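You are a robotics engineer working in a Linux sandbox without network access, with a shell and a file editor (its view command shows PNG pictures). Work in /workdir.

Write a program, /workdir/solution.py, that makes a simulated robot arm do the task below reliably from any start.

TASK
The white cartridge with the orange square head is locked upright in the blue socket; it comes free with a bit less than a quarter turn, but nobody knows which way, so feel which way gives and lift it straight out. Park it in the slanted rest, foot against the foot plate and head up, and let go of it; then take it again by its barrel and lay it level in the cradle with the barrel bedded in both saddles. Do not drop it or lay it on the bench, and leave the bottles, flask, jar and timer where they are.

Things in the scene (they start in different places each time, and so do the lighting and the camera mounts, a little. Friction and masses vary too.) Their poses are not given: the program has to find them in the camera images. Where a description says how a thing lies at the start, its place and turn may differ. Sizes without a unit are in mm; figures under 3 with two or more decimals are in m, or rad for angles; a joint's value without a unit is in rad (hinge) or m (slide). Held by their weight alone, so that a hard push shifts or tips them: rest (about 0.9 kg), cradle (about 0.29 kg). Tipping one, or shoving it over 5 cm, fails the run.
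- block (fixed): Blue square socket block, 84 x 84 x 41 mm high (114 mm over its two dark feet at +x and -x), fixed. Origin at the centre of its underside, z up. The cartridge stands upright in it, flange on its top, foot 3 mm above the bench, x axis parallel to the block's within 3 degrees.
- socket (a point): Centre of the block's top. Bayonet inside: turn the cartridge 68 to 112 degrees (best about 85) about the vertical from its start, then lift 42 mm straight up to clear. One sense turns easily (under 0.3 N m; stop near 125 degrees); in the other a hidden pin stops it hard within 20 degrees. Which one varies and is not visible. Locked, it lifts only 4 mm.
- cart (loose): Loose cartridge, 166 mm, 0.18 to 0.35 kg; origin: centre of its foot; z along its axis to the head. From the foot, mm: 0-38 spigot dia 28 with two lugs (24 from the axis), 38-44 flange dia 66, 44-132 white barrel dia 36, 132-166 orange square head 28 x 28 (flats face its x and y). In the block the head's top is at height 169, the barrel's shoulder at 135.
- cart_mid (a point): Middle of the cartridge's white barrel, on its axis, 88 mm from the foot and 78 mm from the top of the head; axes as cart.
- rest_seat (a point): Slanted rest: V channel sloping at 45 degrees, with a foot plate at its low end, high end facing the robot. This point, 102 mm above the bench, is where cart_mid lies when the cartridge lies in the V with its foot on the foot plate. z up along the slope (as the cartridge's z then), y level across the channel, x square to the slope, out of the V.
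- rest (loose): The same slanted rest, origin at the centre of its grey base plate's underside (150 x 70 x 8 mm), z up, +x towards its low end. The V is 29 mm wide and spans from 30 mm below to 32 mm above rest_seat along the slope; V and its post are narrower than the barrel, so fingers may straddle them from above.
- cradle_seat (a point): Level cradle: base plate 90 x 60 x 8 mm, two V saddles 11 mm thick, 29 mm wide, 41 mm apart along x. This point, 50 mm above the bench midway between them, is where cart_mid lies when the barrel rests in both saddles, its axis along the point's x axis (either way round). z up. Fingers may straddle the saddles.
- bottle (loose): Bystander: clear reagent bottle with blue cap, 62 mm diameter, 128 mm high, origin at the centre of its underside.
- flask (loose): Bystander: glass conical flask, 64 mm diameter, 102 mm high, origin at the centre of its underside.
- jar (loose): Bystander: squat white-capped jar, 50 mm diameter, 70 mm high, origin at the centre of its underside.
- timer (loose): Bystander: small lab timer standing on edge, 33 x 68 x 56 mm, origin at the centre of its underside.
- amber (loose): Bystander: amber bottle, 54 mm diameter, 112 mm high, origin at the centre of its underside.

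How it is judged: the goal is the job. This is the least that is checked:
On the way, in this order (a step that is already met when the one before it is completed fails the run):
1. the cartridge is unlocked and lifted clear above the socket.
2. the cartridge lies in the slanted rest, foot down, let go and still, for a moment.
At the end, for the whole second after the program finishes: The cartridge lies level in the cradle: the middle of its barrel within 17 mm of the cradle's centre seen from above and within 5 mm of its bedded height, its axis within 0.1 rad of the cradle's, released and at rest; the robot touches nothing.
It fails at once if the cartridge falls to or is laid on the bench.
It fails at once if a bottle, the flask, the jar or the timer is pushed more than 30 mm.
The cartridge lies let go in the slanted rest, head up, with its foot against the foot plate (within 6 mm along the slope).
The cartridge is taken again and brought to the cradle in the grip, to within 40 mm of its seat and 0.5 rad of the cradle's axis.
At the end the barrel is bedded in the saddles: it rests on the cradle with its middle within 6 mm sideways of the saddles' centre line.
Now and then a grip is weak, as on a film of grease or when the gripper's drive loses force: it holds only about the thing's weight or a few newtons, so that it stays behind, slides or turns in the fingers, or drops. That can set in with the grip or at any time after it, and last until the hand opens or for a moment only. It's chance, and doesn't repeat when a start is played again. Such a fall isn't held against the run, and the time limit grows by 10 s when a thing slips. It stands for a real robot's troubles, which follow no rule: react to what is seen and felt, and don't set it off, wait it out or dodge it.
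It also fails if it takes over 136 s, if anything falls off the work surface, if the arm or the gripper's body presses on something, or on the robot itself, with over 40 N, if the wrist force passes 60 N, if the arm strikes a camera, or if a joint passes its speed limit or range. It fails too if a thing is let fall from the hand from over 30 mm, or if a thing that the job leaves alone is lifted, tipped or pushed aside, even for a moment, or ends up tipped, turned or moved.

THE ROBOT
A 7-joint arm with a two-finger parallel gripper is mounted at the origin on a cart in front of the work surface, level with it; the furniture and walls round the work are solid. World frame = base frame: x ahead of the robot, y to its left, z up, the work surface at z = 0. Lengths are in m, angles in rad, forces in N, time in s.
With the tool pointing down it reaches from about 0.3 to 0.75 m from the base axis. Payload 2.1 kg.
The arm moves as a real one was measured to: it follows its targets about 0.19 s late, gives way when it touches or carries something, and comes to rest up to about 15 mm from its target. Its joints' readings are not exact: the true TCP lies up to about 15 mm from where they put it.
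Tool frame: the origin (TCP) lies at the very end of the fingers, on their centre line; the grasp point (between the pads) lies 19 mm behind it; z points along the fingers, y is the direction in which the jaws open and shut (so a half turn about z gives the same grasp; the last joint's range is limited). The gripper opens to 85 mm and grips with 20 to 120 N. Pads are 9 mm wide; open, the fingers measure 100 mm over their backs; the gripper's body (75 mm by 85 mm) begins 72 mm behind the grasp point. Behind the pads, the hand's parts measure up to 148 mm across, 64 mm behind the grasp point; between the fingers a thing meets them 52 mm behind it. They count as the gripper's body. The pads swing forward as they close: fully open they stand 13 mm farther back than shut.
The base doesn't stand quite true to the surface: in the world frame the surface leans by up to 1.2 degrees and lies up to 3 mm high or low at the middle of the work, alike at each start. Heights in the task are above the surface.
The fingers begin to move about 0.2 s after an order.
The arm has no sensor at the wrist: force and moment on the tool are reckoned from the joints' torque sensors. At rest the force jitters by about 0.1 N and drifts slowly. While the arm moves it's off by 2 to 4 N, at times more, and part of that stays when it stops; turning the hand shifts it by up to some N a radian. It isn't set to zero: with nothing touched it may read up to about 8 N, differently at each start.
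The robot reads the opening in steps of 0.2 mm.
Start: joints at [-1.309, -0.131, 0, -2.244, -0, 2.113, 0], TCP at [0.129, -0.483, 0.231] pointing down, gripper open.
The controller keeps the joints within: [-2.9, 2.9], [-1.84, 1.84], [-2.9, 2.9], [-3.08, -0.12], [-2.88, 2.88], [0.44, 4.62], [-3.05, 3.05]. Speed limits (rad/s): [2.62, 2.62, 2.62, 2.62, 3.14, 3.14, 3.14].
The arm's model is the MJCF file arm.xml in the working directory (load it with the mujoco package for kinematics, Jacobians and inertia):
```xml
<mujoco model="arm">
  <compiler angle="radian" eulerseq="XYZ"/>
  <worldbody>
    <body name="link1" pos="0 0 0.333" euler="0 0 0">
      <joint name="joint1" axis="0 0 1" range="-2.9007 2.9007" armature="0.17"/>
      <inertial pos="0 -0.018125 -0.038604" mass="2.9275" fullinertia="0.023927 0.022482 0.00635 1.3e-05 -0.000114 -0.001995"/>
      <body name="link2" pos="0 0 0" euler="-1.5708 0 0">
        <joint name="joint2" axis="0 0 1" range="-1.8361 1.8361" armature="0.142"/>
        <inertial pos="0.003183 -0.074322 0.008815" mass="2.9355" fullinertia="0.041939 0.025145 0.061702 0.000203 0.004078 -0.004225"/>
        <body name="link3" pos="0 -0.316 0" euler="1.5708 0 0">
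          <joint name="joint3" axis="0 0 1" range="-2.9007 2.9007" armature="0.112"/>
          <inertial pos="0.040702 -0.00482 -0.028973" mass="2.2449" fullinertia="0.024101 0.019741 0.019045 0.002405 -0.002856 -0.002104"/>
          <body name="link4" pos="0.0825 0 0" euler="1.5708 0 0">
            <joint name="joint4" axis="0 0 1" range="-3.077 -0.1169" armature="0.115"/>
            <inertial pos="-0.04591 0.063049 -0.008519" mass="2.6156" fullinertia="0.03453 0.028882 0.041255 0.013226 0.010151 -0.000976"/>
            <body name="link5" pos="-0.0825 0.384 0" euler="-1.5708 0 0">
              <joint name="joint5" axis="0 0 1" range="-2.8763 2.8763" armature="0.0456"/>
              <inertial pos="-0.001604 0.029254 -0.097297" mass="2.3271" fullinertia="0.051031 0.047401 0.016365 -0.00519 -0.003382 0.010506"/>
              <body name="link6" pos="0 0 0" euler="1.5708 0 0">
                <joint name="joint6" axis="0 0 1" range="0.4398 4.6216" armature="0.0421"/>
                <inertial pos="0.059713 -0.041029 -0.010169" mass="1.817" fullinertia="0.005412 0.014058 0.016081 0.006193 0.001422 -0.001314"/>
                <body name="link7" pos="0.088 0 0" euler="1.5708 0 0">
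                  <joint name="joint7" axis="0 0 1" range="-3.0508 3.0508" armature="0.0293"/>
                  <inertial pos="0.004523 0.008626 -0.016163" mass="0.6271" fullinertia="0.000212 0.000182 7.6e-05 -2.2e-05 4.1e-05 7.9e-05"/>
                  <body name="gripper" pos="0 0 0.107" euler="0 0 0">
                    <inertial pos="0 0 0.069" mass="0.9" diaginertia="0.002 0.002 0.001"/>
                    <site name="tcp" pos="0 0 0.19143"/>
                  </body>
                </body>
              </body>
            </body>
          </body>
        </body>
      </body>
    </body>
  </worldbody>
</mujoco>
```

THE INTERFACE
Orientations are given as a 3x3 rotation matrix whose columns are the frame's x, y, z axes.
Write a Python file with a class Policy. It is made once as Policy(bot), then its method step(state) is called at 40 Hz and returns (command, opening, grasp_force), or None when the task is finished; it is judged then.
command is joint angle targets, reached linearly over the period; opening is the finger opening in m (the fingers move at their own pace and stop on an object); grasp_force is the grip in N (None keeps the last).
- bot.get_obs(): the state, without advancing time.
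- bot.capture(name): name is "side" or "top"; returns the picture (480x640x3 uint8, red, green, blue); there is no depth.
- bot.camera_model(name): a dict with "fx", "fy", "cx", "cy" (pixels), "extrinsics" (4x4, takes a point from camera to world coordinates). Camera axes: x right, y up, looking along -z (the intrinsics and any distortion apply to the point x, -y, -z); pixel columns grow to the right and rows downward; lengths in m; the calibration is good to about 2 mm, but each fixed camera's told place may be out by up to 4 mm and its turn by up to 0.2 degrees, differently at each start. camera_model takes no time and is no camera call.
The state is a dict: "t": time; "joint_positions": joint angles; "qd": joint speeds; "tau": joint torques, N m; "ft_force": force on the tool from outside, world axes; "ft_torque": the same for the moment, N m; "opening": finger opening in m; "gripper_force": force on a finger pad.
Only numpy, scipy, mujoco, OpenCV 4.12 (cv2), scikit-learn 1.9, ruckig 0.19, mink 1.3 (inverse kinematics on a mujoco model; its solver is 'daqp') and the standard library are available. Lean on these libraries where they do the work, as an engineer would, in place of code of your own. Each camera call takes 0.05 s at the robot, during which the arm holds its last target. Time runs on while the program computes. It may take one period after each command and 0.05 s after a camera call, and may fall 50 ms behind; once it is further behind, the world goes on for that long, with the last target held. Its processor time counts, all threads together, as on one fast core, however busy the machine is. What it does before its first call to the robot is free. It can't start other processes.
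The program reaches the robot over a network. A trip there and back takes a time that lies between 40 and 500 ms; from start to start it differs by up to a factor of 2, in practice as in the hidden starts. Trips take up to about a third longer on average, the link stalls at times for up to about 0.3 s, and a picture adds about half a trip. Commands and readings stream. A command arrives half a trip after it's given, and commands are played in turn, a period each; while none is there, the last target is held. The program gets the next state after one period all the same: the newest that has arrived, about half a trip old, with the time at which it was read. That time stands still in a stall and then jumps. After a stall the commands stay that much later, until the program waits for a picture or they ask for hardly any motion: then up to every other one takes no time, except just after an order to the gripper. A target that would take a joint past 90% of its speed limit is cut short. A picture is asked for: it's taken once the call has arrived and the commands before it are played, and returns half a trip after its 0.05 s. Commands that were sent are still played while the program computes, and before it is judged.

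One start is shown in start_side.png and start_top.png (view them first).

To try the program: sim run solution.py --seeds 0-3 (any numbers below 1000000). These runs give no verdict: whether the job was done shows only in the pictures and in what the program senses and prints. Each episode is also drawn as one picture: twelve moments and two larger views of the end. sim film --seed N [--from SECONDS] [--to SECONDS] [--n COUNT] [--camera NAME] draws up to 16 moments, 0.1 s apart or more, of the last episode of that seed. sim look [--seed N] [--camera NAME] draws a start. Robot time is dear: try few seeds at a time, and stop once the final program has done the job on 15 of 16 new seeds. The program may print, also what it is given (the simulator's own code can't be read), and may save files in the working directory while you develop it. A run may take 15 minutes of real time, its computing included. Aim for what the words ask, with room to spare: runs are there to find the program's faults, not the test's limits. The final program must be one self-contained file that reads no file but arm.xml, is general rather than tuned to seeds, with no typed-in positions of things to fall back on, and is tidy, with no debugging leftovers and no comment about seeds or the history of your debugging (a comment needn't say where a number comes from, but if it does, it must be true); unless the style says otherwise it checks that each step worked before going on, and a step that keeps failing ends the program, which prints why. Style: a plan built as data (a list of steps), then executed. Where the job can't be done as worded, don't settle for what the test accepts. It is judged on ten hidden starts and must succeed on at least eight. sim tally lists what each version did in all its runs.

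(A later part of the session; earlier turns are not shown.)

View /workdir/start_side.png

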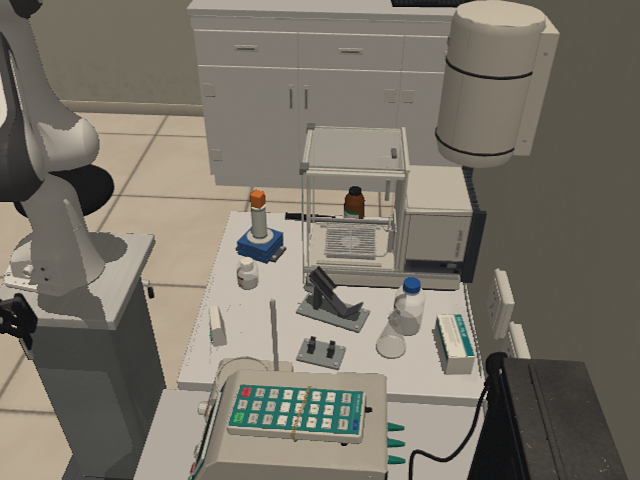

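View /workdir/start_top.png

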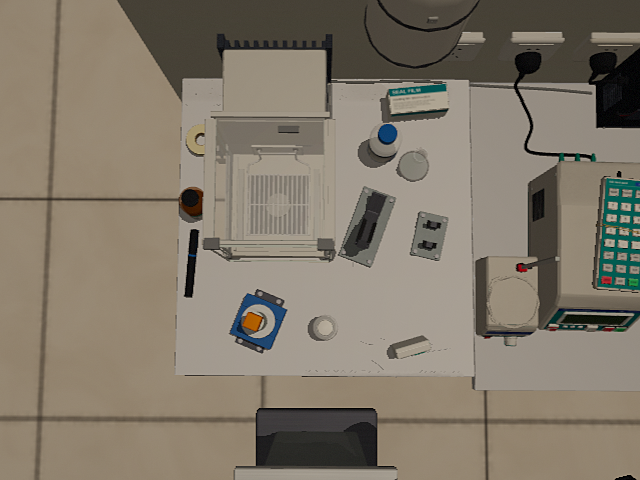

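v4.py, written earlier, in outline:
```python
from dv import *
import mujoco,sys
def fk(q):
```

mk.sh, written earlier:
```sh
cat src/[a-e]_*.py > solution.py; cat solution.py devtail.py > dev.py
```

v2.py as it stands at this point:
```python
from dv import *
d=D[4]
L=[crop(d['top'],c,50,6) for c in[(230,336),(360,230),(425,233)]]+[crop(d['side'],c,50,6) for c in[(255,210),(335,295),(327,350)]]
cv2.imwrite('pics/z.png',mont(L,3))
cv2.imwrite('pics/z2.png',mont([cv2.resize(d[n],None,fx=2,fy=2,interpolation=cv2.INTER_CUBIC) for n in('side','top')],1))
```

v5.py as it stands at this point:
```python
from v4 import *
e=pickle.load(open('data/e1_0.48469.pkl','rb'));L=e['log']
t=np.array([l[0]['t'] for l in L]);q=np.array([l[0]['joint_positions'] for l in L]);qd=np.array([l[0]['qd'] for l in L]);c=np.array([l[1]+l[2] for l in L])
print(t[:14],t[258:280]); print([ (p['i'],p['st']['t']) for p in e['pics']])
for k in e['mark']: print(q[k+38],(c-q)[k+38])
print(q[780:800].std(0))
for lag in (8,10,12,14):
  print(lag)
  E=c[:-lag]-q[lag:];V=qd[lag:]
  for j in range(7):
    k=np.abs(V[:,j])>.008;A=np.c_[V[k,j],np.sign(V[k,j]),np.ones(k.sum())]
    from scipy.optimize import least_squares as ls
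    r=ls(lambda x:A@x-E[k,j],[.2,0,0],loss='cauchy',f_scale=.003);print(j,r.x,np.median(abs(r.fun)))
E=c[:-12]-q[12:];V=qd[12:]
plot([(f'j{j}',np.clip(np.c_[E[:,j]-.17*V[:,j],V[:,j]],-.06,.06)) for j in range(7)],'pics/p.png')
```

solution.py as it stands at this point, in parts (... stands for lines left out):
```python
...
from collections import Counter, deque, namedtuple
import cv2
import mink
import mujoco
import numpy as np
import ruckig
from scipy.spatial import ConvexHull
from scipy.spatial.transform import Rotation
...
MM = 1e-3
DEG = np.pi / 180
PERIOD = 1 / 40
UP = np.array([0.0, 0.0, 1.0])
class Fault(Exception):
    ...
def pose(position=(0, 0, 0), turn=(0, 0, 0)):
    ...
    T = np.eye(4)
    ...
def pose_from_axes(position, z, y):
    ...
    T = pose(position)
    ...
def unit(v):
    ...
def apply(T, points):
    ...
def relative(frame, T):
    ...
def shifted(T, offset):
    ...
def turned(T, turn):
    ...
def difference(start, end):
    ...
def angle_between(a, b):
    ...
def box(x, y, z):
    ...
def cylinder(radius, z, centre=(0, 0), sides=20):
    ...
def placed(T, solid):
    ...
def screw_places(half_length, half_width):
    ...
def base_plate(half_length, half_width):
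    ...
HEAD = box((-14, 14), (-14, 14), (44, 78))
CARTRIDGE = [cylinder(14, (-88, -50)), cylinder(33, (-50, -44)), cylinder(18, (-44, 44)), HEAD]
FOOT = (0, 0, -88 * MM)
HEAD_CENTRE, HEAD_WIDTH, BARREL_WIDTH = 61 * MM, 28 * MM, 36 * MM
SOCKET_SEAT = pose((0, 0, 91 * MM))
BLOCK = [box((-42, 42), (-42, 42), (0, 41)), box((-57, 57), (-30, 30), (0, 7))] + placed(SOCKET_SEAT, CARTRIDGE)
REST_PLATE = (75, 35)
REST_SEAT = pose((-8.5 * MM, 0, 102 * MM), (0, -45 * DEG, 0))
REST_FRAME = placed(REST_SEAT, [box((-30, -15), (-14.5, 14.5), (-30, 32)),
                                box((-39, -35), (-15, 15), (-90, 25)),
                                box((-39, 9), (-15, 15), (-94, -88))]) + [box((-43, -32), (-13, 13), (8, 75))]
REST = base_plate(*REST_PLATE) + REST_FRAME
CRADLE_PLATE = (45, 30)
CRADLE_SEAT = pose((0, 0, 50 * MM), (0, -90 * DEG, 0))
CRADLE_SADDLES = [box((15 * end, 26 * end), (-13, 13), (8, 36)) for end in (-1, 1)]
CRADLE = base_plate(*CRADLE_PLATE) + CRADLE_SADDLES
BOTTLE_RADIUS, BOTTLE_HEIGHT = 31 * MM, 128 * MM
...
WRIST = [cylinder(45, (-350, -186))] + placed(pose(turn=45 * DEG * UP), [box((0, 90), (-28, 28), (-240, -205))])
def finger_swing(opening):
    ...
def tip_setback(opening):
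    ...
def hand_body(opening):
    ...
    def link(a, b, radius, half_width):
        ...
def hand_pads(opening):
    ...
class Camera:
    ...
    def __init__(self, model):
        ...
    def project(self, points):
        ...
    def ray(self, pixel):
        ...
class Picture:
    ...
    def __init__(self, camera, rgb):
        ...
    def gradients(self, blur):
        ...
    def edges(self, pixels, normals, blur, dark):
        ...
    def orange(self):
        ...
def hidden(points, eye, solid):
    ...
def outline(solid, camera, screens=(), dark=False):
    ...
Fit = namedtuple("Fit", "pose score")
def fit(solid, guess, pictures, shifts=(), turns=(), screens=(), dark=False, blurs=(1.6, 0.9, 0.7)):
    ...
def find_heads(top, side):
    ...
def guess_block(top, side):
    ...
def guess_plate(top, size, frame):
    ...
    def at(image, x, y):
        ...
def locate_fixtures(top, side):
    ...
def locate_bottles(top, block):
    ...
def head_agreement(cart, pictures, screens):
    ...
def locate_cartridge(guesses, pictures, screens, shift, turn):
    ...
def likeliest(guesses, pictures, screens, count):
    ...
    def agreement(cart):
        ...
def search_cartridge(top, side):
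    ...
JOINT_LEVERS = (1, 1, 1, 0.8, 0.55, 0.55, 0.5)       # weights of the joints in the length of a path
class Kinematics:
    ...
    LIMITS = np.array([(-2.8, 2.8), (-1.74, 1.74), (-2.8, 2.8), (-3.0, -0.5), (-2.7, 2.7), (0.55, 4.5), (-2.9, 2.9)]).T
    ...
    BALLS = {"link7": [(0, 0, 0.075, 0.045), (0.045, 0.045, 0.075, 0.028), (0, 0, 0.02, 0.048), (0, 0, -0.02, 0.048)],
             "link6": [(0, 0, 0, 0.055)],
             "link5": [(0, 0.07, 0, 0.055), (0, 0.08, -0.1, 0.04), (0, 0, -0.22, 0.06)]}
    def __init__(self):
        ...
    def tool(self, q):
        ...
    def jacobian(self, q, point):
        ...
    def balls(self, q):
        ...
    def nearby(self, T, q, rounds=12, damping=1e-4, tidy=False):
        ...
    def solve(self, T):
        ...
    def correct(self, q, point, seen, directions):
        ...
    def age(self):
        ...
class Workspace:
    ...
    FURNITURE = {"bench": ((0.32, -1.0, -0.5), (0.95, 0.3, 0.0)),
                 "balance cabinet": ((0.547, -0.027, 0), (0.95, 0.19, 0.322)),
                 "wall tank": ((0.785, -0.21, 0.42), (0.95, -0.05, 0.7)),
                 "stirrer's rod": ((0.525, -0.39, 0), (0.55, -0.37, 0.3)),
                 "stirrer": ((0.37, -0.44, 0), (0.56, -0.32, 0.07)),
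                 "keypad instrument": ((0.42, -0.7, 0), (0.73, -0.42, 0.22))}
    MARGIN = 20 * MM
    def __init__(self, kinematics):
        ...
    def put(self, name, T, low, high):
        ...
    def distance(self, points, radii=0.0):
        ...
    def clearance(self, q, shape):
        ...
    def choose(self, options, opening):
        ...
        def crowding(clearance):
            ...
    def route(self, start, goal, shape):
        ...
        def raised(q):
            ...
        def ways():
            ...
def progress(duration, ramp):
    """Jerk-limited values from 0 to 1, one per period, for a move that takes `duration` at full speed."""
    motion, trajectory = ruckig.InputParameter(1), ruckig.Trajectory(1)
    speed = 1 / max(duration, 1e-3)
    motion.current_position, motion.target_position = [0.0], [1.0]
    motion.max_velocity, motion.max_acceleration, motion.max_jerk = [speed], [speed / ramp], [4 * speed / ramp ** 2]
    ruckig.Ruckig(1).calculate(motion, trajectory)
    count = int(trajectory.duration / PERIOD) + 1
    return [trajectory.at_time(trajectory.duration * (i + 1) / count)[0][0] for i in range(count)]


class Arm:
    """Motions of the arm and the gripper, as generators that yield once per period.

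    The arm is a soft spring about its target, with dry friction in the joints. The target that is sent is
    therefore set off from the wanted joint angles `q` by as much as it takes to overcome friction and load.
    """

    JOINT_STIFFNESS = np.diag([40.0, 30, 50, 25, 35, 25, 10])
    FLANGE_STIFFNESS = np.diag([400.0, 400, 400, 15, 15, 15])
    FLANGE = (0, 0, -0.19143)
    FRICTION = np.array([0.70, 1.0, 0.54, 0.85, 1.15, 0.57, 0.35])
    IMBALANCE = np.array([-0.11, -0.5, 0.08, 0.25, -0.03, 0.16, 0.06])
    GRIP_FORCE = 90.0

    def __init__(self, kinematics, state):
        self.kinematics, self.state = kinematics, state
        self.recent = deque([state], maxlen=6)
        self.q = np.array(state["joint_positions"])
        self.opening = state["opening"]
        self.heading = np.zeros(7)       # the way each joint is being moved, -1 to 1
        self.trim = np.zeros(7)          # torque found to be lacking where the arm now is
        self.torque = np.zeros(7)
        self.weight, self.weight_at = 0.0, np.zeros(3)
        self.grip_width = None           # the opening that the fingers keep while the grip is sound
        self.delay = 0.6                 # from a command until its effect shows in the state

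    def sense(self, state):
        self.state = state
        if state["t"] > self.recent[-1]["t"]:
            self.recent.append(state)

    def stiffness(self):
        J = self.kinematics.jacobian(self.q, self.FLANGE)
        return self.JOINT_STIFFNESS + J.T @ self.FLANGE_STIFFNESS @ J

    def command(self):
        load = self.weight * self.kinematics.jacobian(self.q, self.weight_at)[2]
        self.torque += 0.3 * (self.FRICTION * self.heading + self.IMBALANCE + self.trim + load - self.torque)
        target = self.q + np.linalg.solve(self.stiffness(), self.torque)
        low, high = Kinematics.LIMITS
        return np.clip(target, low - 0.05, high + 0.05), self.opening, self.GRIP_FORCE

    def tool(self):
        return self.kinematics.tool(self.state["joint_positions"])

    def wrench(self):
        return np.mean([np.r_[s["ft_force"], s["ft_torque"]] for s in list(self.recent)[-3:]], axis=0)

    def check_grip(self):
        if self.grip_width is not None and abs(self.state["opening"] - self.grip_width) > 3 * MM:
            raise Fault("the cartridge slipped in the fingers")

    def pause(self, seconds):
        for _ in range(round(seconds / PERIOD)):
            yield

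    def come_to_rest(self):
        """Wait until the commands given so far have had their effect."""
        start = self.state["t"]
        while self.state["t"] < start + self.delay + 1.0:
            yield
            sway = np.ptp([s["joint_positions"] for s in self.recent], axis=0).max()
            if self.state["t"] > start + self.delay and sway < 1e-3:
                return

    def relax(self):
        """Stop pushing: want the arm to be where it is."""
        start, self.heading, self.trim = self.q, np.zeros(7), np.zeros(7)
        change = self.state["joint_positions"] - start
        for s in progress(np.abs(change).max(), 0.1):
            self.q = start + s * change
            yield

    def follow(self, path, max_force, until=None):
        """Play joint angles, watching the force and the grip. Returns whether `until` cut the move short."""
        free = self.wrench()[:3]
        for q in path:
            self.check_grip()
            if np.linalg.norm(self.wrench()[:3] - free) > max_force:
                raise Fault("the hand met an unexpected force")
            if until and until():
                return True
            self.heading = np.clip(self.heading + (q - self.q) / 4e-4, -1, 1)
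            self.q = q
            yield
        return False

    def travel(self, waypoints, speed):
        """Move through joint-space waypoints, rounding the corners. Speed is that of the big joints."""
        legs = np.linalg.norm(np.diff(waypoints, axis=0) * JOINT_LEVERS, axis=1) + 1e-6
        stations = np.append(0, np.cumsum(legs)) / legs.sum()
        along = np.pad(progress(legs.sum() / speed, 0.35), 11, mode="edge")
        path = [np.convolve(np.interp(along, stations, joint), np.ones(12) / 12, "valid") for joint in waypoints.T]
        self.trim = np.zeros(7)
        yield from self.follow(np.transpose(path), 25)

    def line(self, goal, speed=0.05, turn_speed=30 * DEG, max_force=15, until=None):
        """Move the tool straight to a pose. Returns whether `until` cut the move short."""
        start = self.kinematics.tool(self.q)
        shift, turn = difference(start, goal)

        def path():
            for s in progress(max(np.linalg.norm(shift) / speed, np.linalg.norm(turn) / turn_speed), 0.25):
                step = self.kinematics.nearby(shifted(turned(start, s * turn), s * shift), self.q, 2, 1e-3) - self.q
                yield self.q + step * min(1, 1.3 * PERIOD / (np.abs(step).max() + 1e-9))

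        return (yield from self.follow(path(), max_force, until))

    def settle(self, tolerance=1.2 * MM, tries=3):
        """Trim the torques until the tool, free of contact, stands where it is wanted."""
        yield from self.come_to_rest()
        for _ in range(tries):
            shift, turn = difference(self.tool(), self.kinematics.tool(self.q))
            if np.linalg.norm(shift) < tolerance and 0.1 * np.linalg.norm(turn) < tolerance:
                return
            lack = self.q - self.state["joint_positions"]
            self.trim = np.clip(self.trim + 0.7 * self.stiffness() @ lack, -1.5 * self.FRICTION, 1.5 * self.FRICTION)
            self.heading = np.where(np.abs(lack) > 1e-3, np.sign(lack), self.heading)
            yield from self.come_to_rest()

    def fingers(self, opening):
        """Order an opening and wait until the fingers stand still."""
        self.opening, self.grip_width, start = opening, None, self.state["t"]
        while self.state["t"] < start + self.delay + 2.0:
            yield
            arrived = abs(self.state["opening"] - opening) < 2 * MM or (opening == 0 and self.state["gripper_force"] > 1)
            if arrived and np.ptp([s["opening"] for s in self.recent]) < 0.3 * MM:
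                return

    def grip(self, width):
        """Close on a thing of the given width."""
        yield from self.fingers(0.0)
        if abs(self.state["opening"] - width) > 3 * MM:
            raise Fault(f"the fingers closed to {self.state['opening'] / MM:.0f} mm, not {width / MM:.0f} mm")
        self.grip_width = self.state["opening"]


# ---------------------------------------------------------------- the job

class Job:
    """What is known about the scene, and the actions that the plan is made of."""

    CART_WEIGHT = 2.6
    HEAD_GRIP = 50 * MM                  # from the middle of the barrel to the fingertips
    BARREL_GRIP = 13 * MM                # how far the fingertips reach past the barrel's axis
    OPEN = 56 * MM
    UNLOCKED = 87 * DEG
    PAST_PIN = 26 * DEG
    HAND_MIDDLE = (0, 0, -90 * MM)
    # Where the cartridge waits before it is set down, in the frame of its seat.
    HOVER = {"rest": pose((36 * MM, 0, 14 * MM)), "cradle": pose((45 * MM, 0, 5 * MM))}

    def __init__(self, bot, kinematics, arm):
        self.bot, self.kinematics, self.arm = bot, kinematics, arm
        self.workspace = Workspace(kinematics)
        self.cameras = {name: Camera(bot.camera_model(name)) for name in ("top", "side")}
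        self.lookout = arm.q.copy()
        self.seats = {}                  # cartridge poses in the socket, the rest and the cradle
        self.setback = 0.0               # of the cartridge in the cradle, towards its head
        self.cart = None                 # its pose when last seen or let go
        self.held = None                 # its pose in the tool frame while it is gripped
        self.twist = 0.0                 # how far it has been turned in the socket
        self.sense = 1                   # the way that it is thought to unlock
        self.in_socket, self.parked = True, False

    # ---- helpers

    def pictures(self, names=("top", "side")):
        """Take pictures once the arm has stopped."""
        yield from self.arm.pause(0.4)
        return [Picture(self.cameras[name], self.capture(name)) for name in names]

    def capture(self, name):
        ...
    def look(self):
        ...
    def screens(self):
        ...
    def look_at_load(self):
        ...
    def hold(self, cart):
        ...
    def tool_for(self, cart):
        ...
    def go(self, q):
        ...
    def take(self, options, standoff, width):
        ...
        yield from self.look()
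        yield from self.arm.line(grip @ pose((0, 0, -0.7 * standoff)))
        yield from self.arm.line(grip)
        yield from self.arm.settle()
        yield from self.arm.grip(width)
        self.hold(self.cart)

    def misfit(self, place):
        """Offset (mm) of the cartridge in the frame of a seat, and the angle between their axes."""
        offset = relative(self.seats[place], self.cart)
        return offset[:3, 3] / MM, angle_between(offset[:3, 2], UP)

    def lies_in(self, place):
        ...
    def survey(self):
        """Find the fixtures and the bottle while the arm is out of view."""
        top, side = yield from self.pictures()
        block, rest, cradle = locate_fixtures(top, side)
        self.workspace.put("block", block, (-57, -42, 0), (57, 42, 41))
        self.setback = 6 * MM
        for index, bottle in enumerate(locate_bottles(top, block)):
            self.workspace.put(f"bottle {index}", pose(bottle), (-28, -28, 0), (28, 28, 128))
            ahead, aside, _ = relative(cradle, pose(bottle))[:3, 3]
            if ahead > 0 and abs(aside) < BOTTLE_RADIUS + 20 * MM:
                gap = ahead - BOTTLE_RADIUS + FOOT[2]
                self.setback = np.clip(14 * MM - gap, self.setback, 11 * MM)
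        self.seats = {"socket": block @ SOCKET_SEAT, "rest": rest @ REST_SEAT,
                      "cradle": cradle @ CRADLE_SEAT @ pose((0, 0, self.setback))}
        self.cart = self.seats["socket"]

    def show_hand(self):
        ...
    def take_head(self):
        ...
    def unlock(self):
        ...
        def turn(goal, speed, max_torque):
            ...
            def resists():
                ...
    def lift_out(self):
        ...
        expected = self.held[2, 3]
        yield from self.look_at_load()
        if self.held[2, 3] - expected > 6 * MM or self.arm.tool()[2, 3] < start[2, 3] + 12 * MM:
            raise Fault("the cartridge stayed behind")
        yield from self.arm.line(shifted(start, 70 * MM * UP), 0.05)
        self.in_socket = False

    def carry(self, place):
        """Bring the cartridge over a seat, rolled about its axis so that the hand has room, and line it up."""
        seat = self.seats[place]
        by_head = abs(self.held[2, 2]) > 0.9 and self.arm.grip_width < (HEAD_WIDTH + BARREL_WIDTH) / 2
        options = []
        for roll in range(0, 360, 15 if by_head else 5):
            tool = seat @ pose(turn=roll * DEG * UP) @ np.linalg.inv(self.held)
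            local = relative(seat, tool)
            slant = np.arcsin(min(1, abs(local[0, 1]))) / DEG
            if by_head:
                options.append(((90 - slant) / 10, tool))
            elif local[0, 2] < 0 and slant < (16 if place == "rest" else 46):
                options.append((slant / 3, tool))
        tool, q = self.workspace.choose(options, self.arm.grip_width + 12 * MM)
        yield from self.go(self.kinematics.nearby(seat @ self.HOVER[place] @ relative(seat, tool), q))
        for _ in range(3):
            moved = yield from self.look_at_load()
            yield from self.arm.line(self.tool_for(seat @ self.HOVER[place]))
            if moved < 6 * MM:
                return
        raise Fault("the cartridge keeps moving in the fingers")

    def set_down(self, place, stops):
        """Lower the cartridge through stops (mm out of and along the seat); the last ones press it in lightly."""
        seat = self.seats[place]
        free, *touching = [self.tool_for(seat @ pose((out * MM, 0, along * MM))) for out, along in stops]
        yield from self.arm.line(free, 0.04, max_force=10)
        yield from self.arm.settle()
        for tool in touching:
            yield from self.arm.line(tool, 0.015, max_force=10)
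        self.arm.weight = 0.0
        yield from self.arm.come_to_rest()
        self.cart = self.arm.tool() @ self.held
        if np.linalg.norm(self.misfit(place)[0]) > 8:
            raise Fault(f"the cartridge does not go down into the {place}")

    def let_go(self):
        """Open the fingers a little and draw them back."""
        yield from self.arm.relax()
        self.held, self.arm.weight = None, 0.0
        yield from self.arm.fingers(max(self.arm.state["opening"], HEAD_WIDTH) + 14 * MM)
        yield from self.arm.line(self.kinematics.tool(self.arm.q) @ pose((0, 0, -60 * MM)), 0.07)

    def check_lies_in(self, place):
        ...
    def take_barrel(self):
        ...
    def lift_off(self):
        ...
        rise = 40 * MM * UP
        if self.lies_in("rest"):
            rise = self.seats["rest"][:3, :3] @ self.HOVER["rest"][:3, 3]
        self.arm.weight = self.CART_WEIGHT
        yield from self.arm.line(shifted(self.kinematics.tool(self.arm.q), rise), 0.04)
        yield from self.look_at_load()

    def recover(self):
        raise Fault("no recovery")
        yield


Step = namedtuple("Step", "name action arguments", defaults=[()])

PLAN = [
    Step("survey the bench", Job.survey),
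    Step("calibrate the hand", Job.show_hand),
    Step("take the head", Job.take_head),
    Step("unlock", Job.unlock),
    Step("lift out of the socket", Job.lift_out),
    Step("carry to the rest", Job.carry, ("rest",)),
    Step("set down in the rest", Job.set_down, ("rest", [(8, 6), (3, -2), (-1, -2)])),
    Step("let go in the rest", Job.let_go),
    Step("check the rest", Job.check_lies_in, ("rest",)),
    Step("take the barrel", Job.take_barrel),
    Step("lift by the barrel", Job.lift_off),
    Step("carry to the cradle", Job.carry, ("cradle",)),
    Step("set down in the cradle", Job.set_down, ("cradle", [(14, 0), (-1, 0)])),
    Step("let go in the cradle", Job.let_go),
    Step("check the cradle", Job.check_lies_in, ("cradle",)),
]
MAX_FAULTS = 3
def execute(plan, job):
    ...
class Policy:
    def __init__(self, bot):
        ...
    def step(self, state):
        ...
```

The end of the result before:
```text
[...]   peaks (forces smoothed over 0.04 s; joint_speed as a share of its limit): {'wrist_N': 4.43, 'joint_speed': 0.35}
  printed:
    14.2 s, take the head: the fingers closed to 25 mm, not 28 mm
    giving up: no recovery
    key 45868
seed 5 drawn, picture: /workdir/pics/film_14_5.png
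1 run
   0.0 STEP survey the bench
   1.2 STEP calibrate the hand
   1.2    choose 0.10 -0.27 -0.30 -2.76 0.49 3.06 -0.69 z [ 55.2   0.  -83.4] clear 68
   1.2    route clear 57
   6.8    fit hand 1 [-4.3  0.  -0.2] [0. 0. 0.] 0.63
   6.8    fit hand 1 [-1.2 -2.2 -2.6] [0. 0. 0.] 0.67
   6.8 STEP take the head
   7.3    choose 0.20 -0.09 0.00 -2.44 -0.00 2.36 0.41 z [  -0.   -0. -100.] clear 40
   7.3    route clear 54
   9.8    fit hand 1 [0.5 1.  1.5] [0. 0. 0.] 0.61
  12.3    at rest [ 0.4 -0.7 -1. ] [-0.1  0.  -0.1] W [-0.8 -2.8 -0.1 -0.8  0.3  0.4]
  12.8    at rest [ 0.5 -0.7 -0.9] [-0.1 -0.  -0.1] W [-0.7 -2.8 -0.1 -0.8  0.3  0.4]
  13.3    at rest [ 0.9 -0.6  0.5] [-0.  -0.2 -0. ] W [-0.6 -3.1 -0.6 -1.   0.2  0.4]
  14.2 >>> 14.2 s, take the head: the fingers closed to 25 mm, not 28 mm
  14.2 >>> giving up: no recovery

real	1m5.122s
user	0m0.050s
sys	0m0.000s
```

```bash
cd /workdir; python - <<'E'
import pickle
L=pickle.load(open('data/r_45868.pkl','rb'))['log']
for l in L[-22::2]: print(l[0]['t'],l[0]['opening'],l[0]['gripper_force'],l[0]['ft_force'])
s=open('src/d_arm.py').read()
s=s.replace('''        if self.grip_width is not None and abs(self.state["opening"] - self.grip_width) > 3 * MM:
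            raise Fault("the cartridge slipped in the fingers")''','''        """The fingers flex under load, so a sound grip reads a little less than the thing's width."""
        opening = self.state["opening"]
        if self.grip_width is not None and not -5 * MM < opening - self.grip_width < 2 * MM:
            raise Fault(f"bad grip: the fingers are {opening / MM:.0f} mm apart, not {self.grip_width / MM:.0f} mm")''')
a=s.index('        if abs(self.state["opening"] - width)')
s=s[:a]+'''        self.grip_width = width
        self.check_grip()

'''
s=s.replace("GRIP_FORCE = 90.0","GRIP_FORCE = 70.0").replace("# the opening that the fingers keep while the grip is sound","# of the part that is gripped")
open('src/d_arm.py','w').write(s)
s=open('src/e_job.py').read()
a=s.index("    def carry(");b=s.index("    def set_down")
s=s[:a]+'''    def carry(self, place):
        """Bring the cartridge over a seat and line it up; plan again if it has moved in the fingers."""
        seat = self.seats[place]
        hover = seat @ self.HOVER[place]
        for _ in range(3):
            tool, q = self.workspace.choose(self.releases(place), self.arm.grip_width + self.RELEASE)
            yield from self.go(self.kinematics.nearby(hover @ relative(seat, tool), q))
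            if (yield from self.look_at_load()) < 10 * MM:
                yield from self.arm.line(self.tool_for(hover))
                return
        raise Fault("the cartridge keeps moving in the fingers")

'''+s[b:]
s=s.replace('''    def misfit(self''','''    def releases(self, place):
        """Tool poses, with costs, that seat the held cartridge; they differ by a roll about its axis.

        The head is best held with one finger under it, the barrel with the jaws level.
        """
        seat, options = self.seats[place], []
        by_head = self.arm.grip_width == HEAD_WIDTH
        for roll in range(0, 360, 15 if by_head else 5):
            tool = seat @ pose(turn=roll * DEG * UP) @ np.linalg.inv(self.held)
            _, jaws_out, fingers_out = relative(seat, tool)[0, :3]
            slant = np.arcsin(min(1, abs(jaws_out))) / DEG
            if angle_between(tool[:3, 2], -UP) > 60 * DEG:
                continue
            if by_head:
                options.append(((90 - slant) / 10, tool))
            elif fingers_out < 0 and slant < (16 if place == "rest" else 46):
                options.append((slant / 3, tool))
        return options

    def misfit(self''')
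s=s.replace("    UNLOCKED = ","    RELEASE = 12 * MM                    # how much the fingers open to let go\n    UNLOCKED = ")
s=s.replace('''        yield from self.arm.fingers(max(self.arm.state["opening"], HEAD_WIDTH) + 14 * MM)
''','''        if self.arm.grip_width is not None:
            yield from self.arm.fingers(max(self.arm.state["opening"], self.arm.grip_width) + self.RELEASE)
''')
s=s.replace('''        self.seats = {"socket": block @ SOCKET_SEAT, "rest": rest @ REST_SEAT,
                      "cradle": cradle @ CRADLE_SEAT @ pose((0, 0, self.setback))}
        self.cart''','''        self.fixtures = {"socket": block, "rest": rest, "cradle": cradle}
        self.cart''')
s=s.replace('''        self.seats = {}                  # cartridge poses in the socket, the rest and the cradle
''','''        self.fixtures = {}               # poses of the socket's block, the rest and the cradle
''')
s=s.replace('''    # ---- helpers
''','''    @property
    def seats(self):
        """Where the cartridge belongs in each fixture."""
        local = {"socket": SOCKET_SEAT, "rest": REST_SEAT, "cradle": CRADLE_SEAT @ pose((0, 0, self.setback))}
        return {place: T @ local[place] for place, T in self.fixtures.items()}

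    # ---- helpers
''')
a=s.index("    def recover(");b=s.index("Step = named")
s=s[:a]+'''    # ---- recovery

    def recover(self):
        """Stop, find out where the cartridge is, and return the name of the step to go on from."""
        arm = self.arm
        if not self.fixtures:
            return "survey the bench"
        yield from arm.relax()
        yield from arm.come_to_rest()
        if self.held is not None and arm.state["opening"] > HEAD_WIDTH - 6 * MM:
            if self.in_socket:
                yield from self.put_back()
            else:
                return (yield from self.keep_hold())
        yield from self.let_go()
        yield from self.find_cartridge()
        self.in_socket = self.lies_in("socket")
        if self.in_socket:
            seen = difference(self.seats["socket"], self.cart)[1][2]
            self.twist += (seen - self.twist + 45 * DEG) % (90 * DEG) - 45 * DEG
            return "calibrate the hand"
        if self.parked and self.lies_in("cradle") and self.delivered:
            return "check the cradle"
        if self.cart[2, 2] > 0.9:
            return "take the head"
        self.parked = self.parked or self.lies_in("rest")
        return "take the barrel"

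    def put_back(self):
        """Lower the cartridge, still in the socket, until its flange is on the block."""
        width, self.arm.grip_width, self.arm.weight = self.arm.grip_width, None, 0.0
        height = (self.arm.tool() @ self.held)[2, 3] - self.seats["socket"][2, 3]
        free = self.arm.wrench()[2]
        yield from self.arm.line(shifted(self.arm.tool(), -max(height, 0) * UP), 0.02, max_force=25,
                                 until=lambda: self.arm.wrench()[2] - free > 7)
        yield from self.arm.come_to_rest()
        self.arm.grip_width = width

    def keep_hold(self):
        """With the cartridge still in the fingers: raise it, so that it can be parked and gripped afresh."""
        self.arm.weight = self.CART_WEIGHT
        width, self.arm.grip_width = self.arm.grip_width, None
        yield from self.arm.line(shifted(self.arm.tool(), 25 * MM * UP))
        self.arm.grip_width = width
        yield from self.look_at_load()
        return "carry to the rest"

    def find_cartridge(self):
        """Move the arm out of view, find the cartridge once it lies still, and see whether it moved a fixture."""
        yield from self.go(self.lookout)
        before = []
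        for _ in range(8):
            pictures = yield from self.pictures()
            heads = find_heads(*pictures)
            if heads and before and np.linalg.norm(heads[0] - before[0]) < MM:
                break
            before = heads
        self.cart = search_cartridge(*pictures)
        if self.cart is None:
            raise Fault("the cartridge is nowhere to be seen")
        for place, solid in (("rest", REST), ("cradle", CRADLE)):
            self.fixtures[place] = fit(solid, self.fixtures[place], pictures, 5 * MM * np.eye(3)[:2], [4 * DEG * UP],
                                       placed(self.cart, CARTRIDGE)).pose


'''+s[b:]
s=s.replace("self.in_socket, self.parked = True, False","self.in_socket, self.parked, self.delivered = True, False, False")
open('src/e_job.py','w').write(s)
E
cat > show.py <<'E'
from v4 import *
exec(open('solution.py').read())
R=pickle.load(open(f'data/r_{sys.argv[1]}.pkl','rb'));L=[]
def cam(d):
    c=Camera.__new__(Camera);c.__dict__.update(d);return c
for t,g,T,P,scr,a in R['fits']:
    for c,rgb in P:
        U=T if T is not None else g[0];im=overlay(Picture(cam(c),rgb),placed(U,CARTRIDGE),U[:3,3],62,3,scr,O=outline);cv2.putText(im,'%.1f %s'%(t,'' if T is not None else 'NONE'),(5,18),0,.6,(0,0,255),2);L.append(im)
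if L: cv2.imwrite('pics/z.png',mont(L,5))
G=R['log'];t=[l[0]['t'] for l in G]
plot([('F',[l[0]['ft_force'] for l in G]),('M',[l[0]['ft_torque'] for l in G]),('open,gf',[(l[0]['opening']*1000,l[0]['gripper_force']) for l in G]),('perr',np.clip([fk(l[0]['joint_positions'])[0]-fk(l[1])[0] for l in G],-.01,.01))],'pics/p.png',x=t)
E
sh mk.sh; time sim run dev.py --seeds 5-5; cat data/r_45868.txt; python show.py 45868
```

View /workdir/pics/z.png

View /workdir/pics/p.png

```text
13.6583 0.055944 0.0 [-0.61268886 -3.20052814 -0.92386615]
13.7083 0.055944 0.0 [-0.77645315 -3.21149481 -1.02751365]
13.7583 0.055944 0.0 [-0.65731212 -3.28482708 -0.98859932]
13.8 0.055944 0.0 [-0.74441432 -3.17552483 -0.99018156]
13.8583 0.051219 0.0 [-0.69972056 -3.23456345 -1.29615111]
13.9 0.045171 0.0 [-0.67310405 -3.17894435 -1.16273834]
13.95 0.037611000000000006 0.0 [-0.67786762 -3.30275517 -1.05361314]
13.9667 0.035154000000000005 0.0 [-0.70069992 -3.21251858 -0.95239353]
14.0167 0.027594 10.347441136837006 [-1.1754612  -4.46002208  0.54656918]
14.0833 0.024948 89.21862752660672 [-0.72033057 -3.75411176 -2.90647688]
14.1333 0.024948 90.04625799221685 [-2.21112892 -2.87832491  2.78963348]
seed 5: ran (75.69 s, 6.47 s of it while the program computed)
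  peaks (forces smoothed over 0.04 s; joint_speed as a share of its limit): {'wrist_N': 5.6, 'joint_speed': 0.37}
  printed:
       misfit rest [ 1.7 -0.4  0.3] 0.4 deg setback 6
       misfit cradle [-0.6  1.   3. ] 4.2 deg setback 6
    done: the cartridge lies in the cradle
    key 45868
seed 5 drawn, picture: /workdir/pics/film_15_5.png
1 run
   0.0 STEP survey the bench
   1.2 STEP calibrate the hand
   1.2    choose 0.10 -0.27 -0.30 -2.76 0.49 3.06 -0.69 z [ 55.2   0.  -83.4] clear 68
   1.2    route clear 57
   6.8    fit hand 1 [-4.3  0.  -0.2] [0. 0. 0.] 0.63
   6.8    fit hand 1 [-1.2 -2.2 -2.6] [0. 0. 0.] 0.67
   6.8 STEP take the head
   7.4    choose 0.20 -0.09 0.00 -2.44 -0.00 2.36 0.41 z [  -0.   -0. -100.] clear 40
   7.4    route clear 54
   9.9    fit hand 1 [0.5 1.  1.4] [0. 0. 0.] 0.60
  12.5    at rest [ 0.4 -0.7 -1. ] [-0.1 -0.  -0.1] W [-0.9 -3.  -0.3 -0.9  0.3  0.4]
  13.0    at rest [ 0.5 -0.7 -0.9] [-0.1 -0.  -0.1] W [-1.  -3.  -0.2 -0.9  0.3  0.4]
  13.5    at rest [ 0.8 -0.6  0.5] [-0.  -0.1 -0. ] W [-0.9 -3.4 -0.9 -1.2  0.3  0.5]
  14.4    held [ 0.  -1.3 51.4] [   0.1   -0.1 -100. ] open 25.5 F 70 twist 0
  14.4 STEP unlock
  18.8    at rest [ 0.6 -1.7  1.3] [-0.1 -0.2  0.2] W [-1.4 -3.4  0.4 -1.1  0.4  0.5]
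  22.7    at rest [ 1.8 -1.4  1.3] [-0.2 -0.3  0.2] W [ 0.9 -2.5  0.7 -0.8 -0.3 -0.1]
  25.6    at rest [ 2.4 -1.6  1.6] [-0.2 -0.4  0.2] W [ 1.7 -2.6  0.2 -1.  -0.4 -0.6]
  25.6    held [ 0.  -1.3 51.4] [   0.1   -0.1 -100. ] open 25.5 F 71 twist -87
  25.6 STEP lift out of the socket
  27.7    fit hand 1 [ 0.3 -0.3 -0.5] [0. 0. 0.] 0.57
  27.7    fit cart 1 [-2.  -4.1  6.7] [0.6 1.  0.3] 0.62
  27.7    fit cart 1 [-2.  -4.1  6.7] [0.6 1.  0.3] 0.62
  27.7    head agreement 0.98
  29.7    held [ 4.4 -0.  44.7] [   0.8   -2.  -100. ] open 25.5 F 70 twist -87
  29.7 STEP carry to the rest
  29.7    choose -0.44 0.15 0.06 -2.69 -0.38 3.62 -1.42 z [ 68.8  -8.5 -72.1] clear 83
  29.7    route clear 21
  35.6    fit hand 1 [-0.1  0.5 -0.1] [0. 0. 0.] 0.59
  35.6    fit hand 1 [ 0.3 -0.8 -1. ] [0. 0. 0.] 0.58
  35.6    fit cart 2 [ 2.7 -4.8 -3.4] [ 1.8  0.5 -1.2] 0.59
  35.6    fit cart 2 [-4.2 -3.6  3.7] [ 0.6  0.6 -0.3] 0.59
  35.6    head agreement 0.88
  36.9    held [ 0.2  0.1 49.5] [   0.6   -0.8 -100. ] open 25.5 F 70 twist -87
  36.9 STEP set down in the rest
  38.8    at rest [ 0.   0.3 -0.3] [ 0.3  0.1 -0.2] W [-1.7 -5.1 -3.7 -1.4  2.3 -0.6]
  40.9    at rest [1.2 0.1 3.3] [ 0.2 -0.2 -0.2] W [-2.1 -4.9  0.5 -1.5  1.6 -0.6]
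  40.9    held [ 0.2  0.1 49.5] [   0.6   -0.8 -100. ] open 25.5 F 70 twist -87
  40.9    misfit rest [ 2.3  0.2 -0.5] 0.2 deg setback 6
  40.9 STEP let go in the rest
  42.9 STEP check the rest
  44.5    fit cart 2 [ 0.9 -0.5  1.4] [-0.1  0.4  0.3] 0.56
  44.5    fit cart 2 [-0.8 -0.3 -0.4] [-2.7  1.   3.3] 0.56
  44.5    head agreement 0.99
  44.5 >>>    misfit rest [ 1.7 -0.4  0.3] 0.4 deg setback 6
  44.5 STEP take the barrel
  44.5    choose -0.22 0.44 -0.00 -1.83 -0.01 2.19 -0.09 z [ -9.3   1.2 -99.6] clear 20
  44.5    route clear 44
  48.1    fit hand 1 [1.8 1.3 1.5] [0. 0. 0.] 0.64
  50.7    at rest [ 0.5 -0.2 -0.8] [-0.1 -0.1  0.1] W [-0.6 -3.4  0.6 -0.9  0.2  0.5]
  51.5    held [ -3.2  -1.4 -14.9] [-76.4   0.1 -64.5] open 32.7 F 70 twist -87
  51.5 STEP lift by the barrel
  54.4    fit hand 1 [0.3 0.5 0.5] [0. 0. 0.] 0.65
  54.4    fit cart 2 [ 0.9  1.4 -3. ] [  0.5  -4.6 -10.3] 0.36
  54.4    fit cart 2 [ 0.9  1.4 -3. ] [  0.5  -4.6 -10.3] 0.36
  54.4    head agreement 0.51
  54.4    held [ -2.3  -3.  -12. ] [-80.2 -11.6 -58.7] open 32.7 F 70 twist -87
  54.4 STEP carry to the cradle
  54.4    choose -1.06 0.68 0.65 -2.14 -0.08 3.22 -0.63 z [ 58.9   4.4 -80.7] clear 49
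  54.4    route clear 46
  60.2    fit hand 1 [-1.7  0.5 -0.4] [0. 0. 0.] 0.59
  60.2    fit hand 1 [ 0.2 -0.2 -0.2] [0. 0. 0.] 0.63
  60.2    fit cart 2 [-1.9  0.3  1.1] [ 7.8 -6.8 -2.1] 0.48
  60.2    fit cart 2 [-1.9  0.3  1.1] [ 7.8 -6.8 -2.1] 0.48
  60.2    head agreement 0.74
  60.2    choose -0.82 0.59 0.46 -2.05 0.33 3.03 -0.93 z [ 49.5   5.9 -86.7] clear 59
  60.2    route clear 49
  64.7    fit hand 1 [-0.3  0.7 -0.2] [0. 0. 0.] 0.54
  64.7    fit hand 1 [-0.5 -0.9 -0.8] [0. 0. 0.] 0.63
  64.7    fit cart 2 [-0.5 -0.7  0.5] [13.2  3.8  3.3] 0.49
  64.7    fit cart 2 [-0.3 -0.6 -0. ] [ 3.9 -3.8  3.5] 0.48
  64.7    head agreement 0.86
  65.7    held [ -3.4  -2.7 -14.7] [-82.7  -9.4 -55.4] open 32.7 F 70 twist -87
  65.7 STEP set down in the cradle
  67.5    at rest [-0.3  0.2  1.2] [-0.  0. -0.] W [-2.6 -3.3 -3.9 -1.3  2.1  0.2]
  68.0    at rest [-0.1  0.2  1.3] [-0.1  0.  -0. ] W [-2.7 -3.2 -3.8 -1.3  2.1  0.2]
  68.5    at rest [-0.1  0.2  0.5] [-0.  0.  0.] W [-2.9 -3.2 -3.8 -1.3  2.2  0.3]
  70.5    at rest [-0.3 -0.7  0.5] [-0.1  0.  -0.1] W [-3.7 -3.5 -0.8 -1.4  1.8  0.2]
  70.5    held [ -3.4  -2.7 -14.7] [-82.7  -9.4 -55.4] open 32.7 F 70 twist -87
  70.5    misfit cradle [-0.5 -0.7  0.3] 0.1 deg setback 6
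  70.5 STEP let go in the cradle
  72.5 STEP check the cradle
  73.8    fit cart 2 [-1.3  1.4  0.7] [ 4.6 -3.3  0.6] 0.47
  73.8    fit cart 2 [-2.6  1.8 -0.1] [ 7.7 -4.4  1. ] 0.49
  73.8    head agreement 0.96
  73.8 >>>    misfit cradle [-0.6  1.   3. ] 4.2 deg setback 6
  73.8 >>> done: the cartridge lies in the cradle

real	3m5.210s
user	0m0.046s
sys	0m0.013s
```

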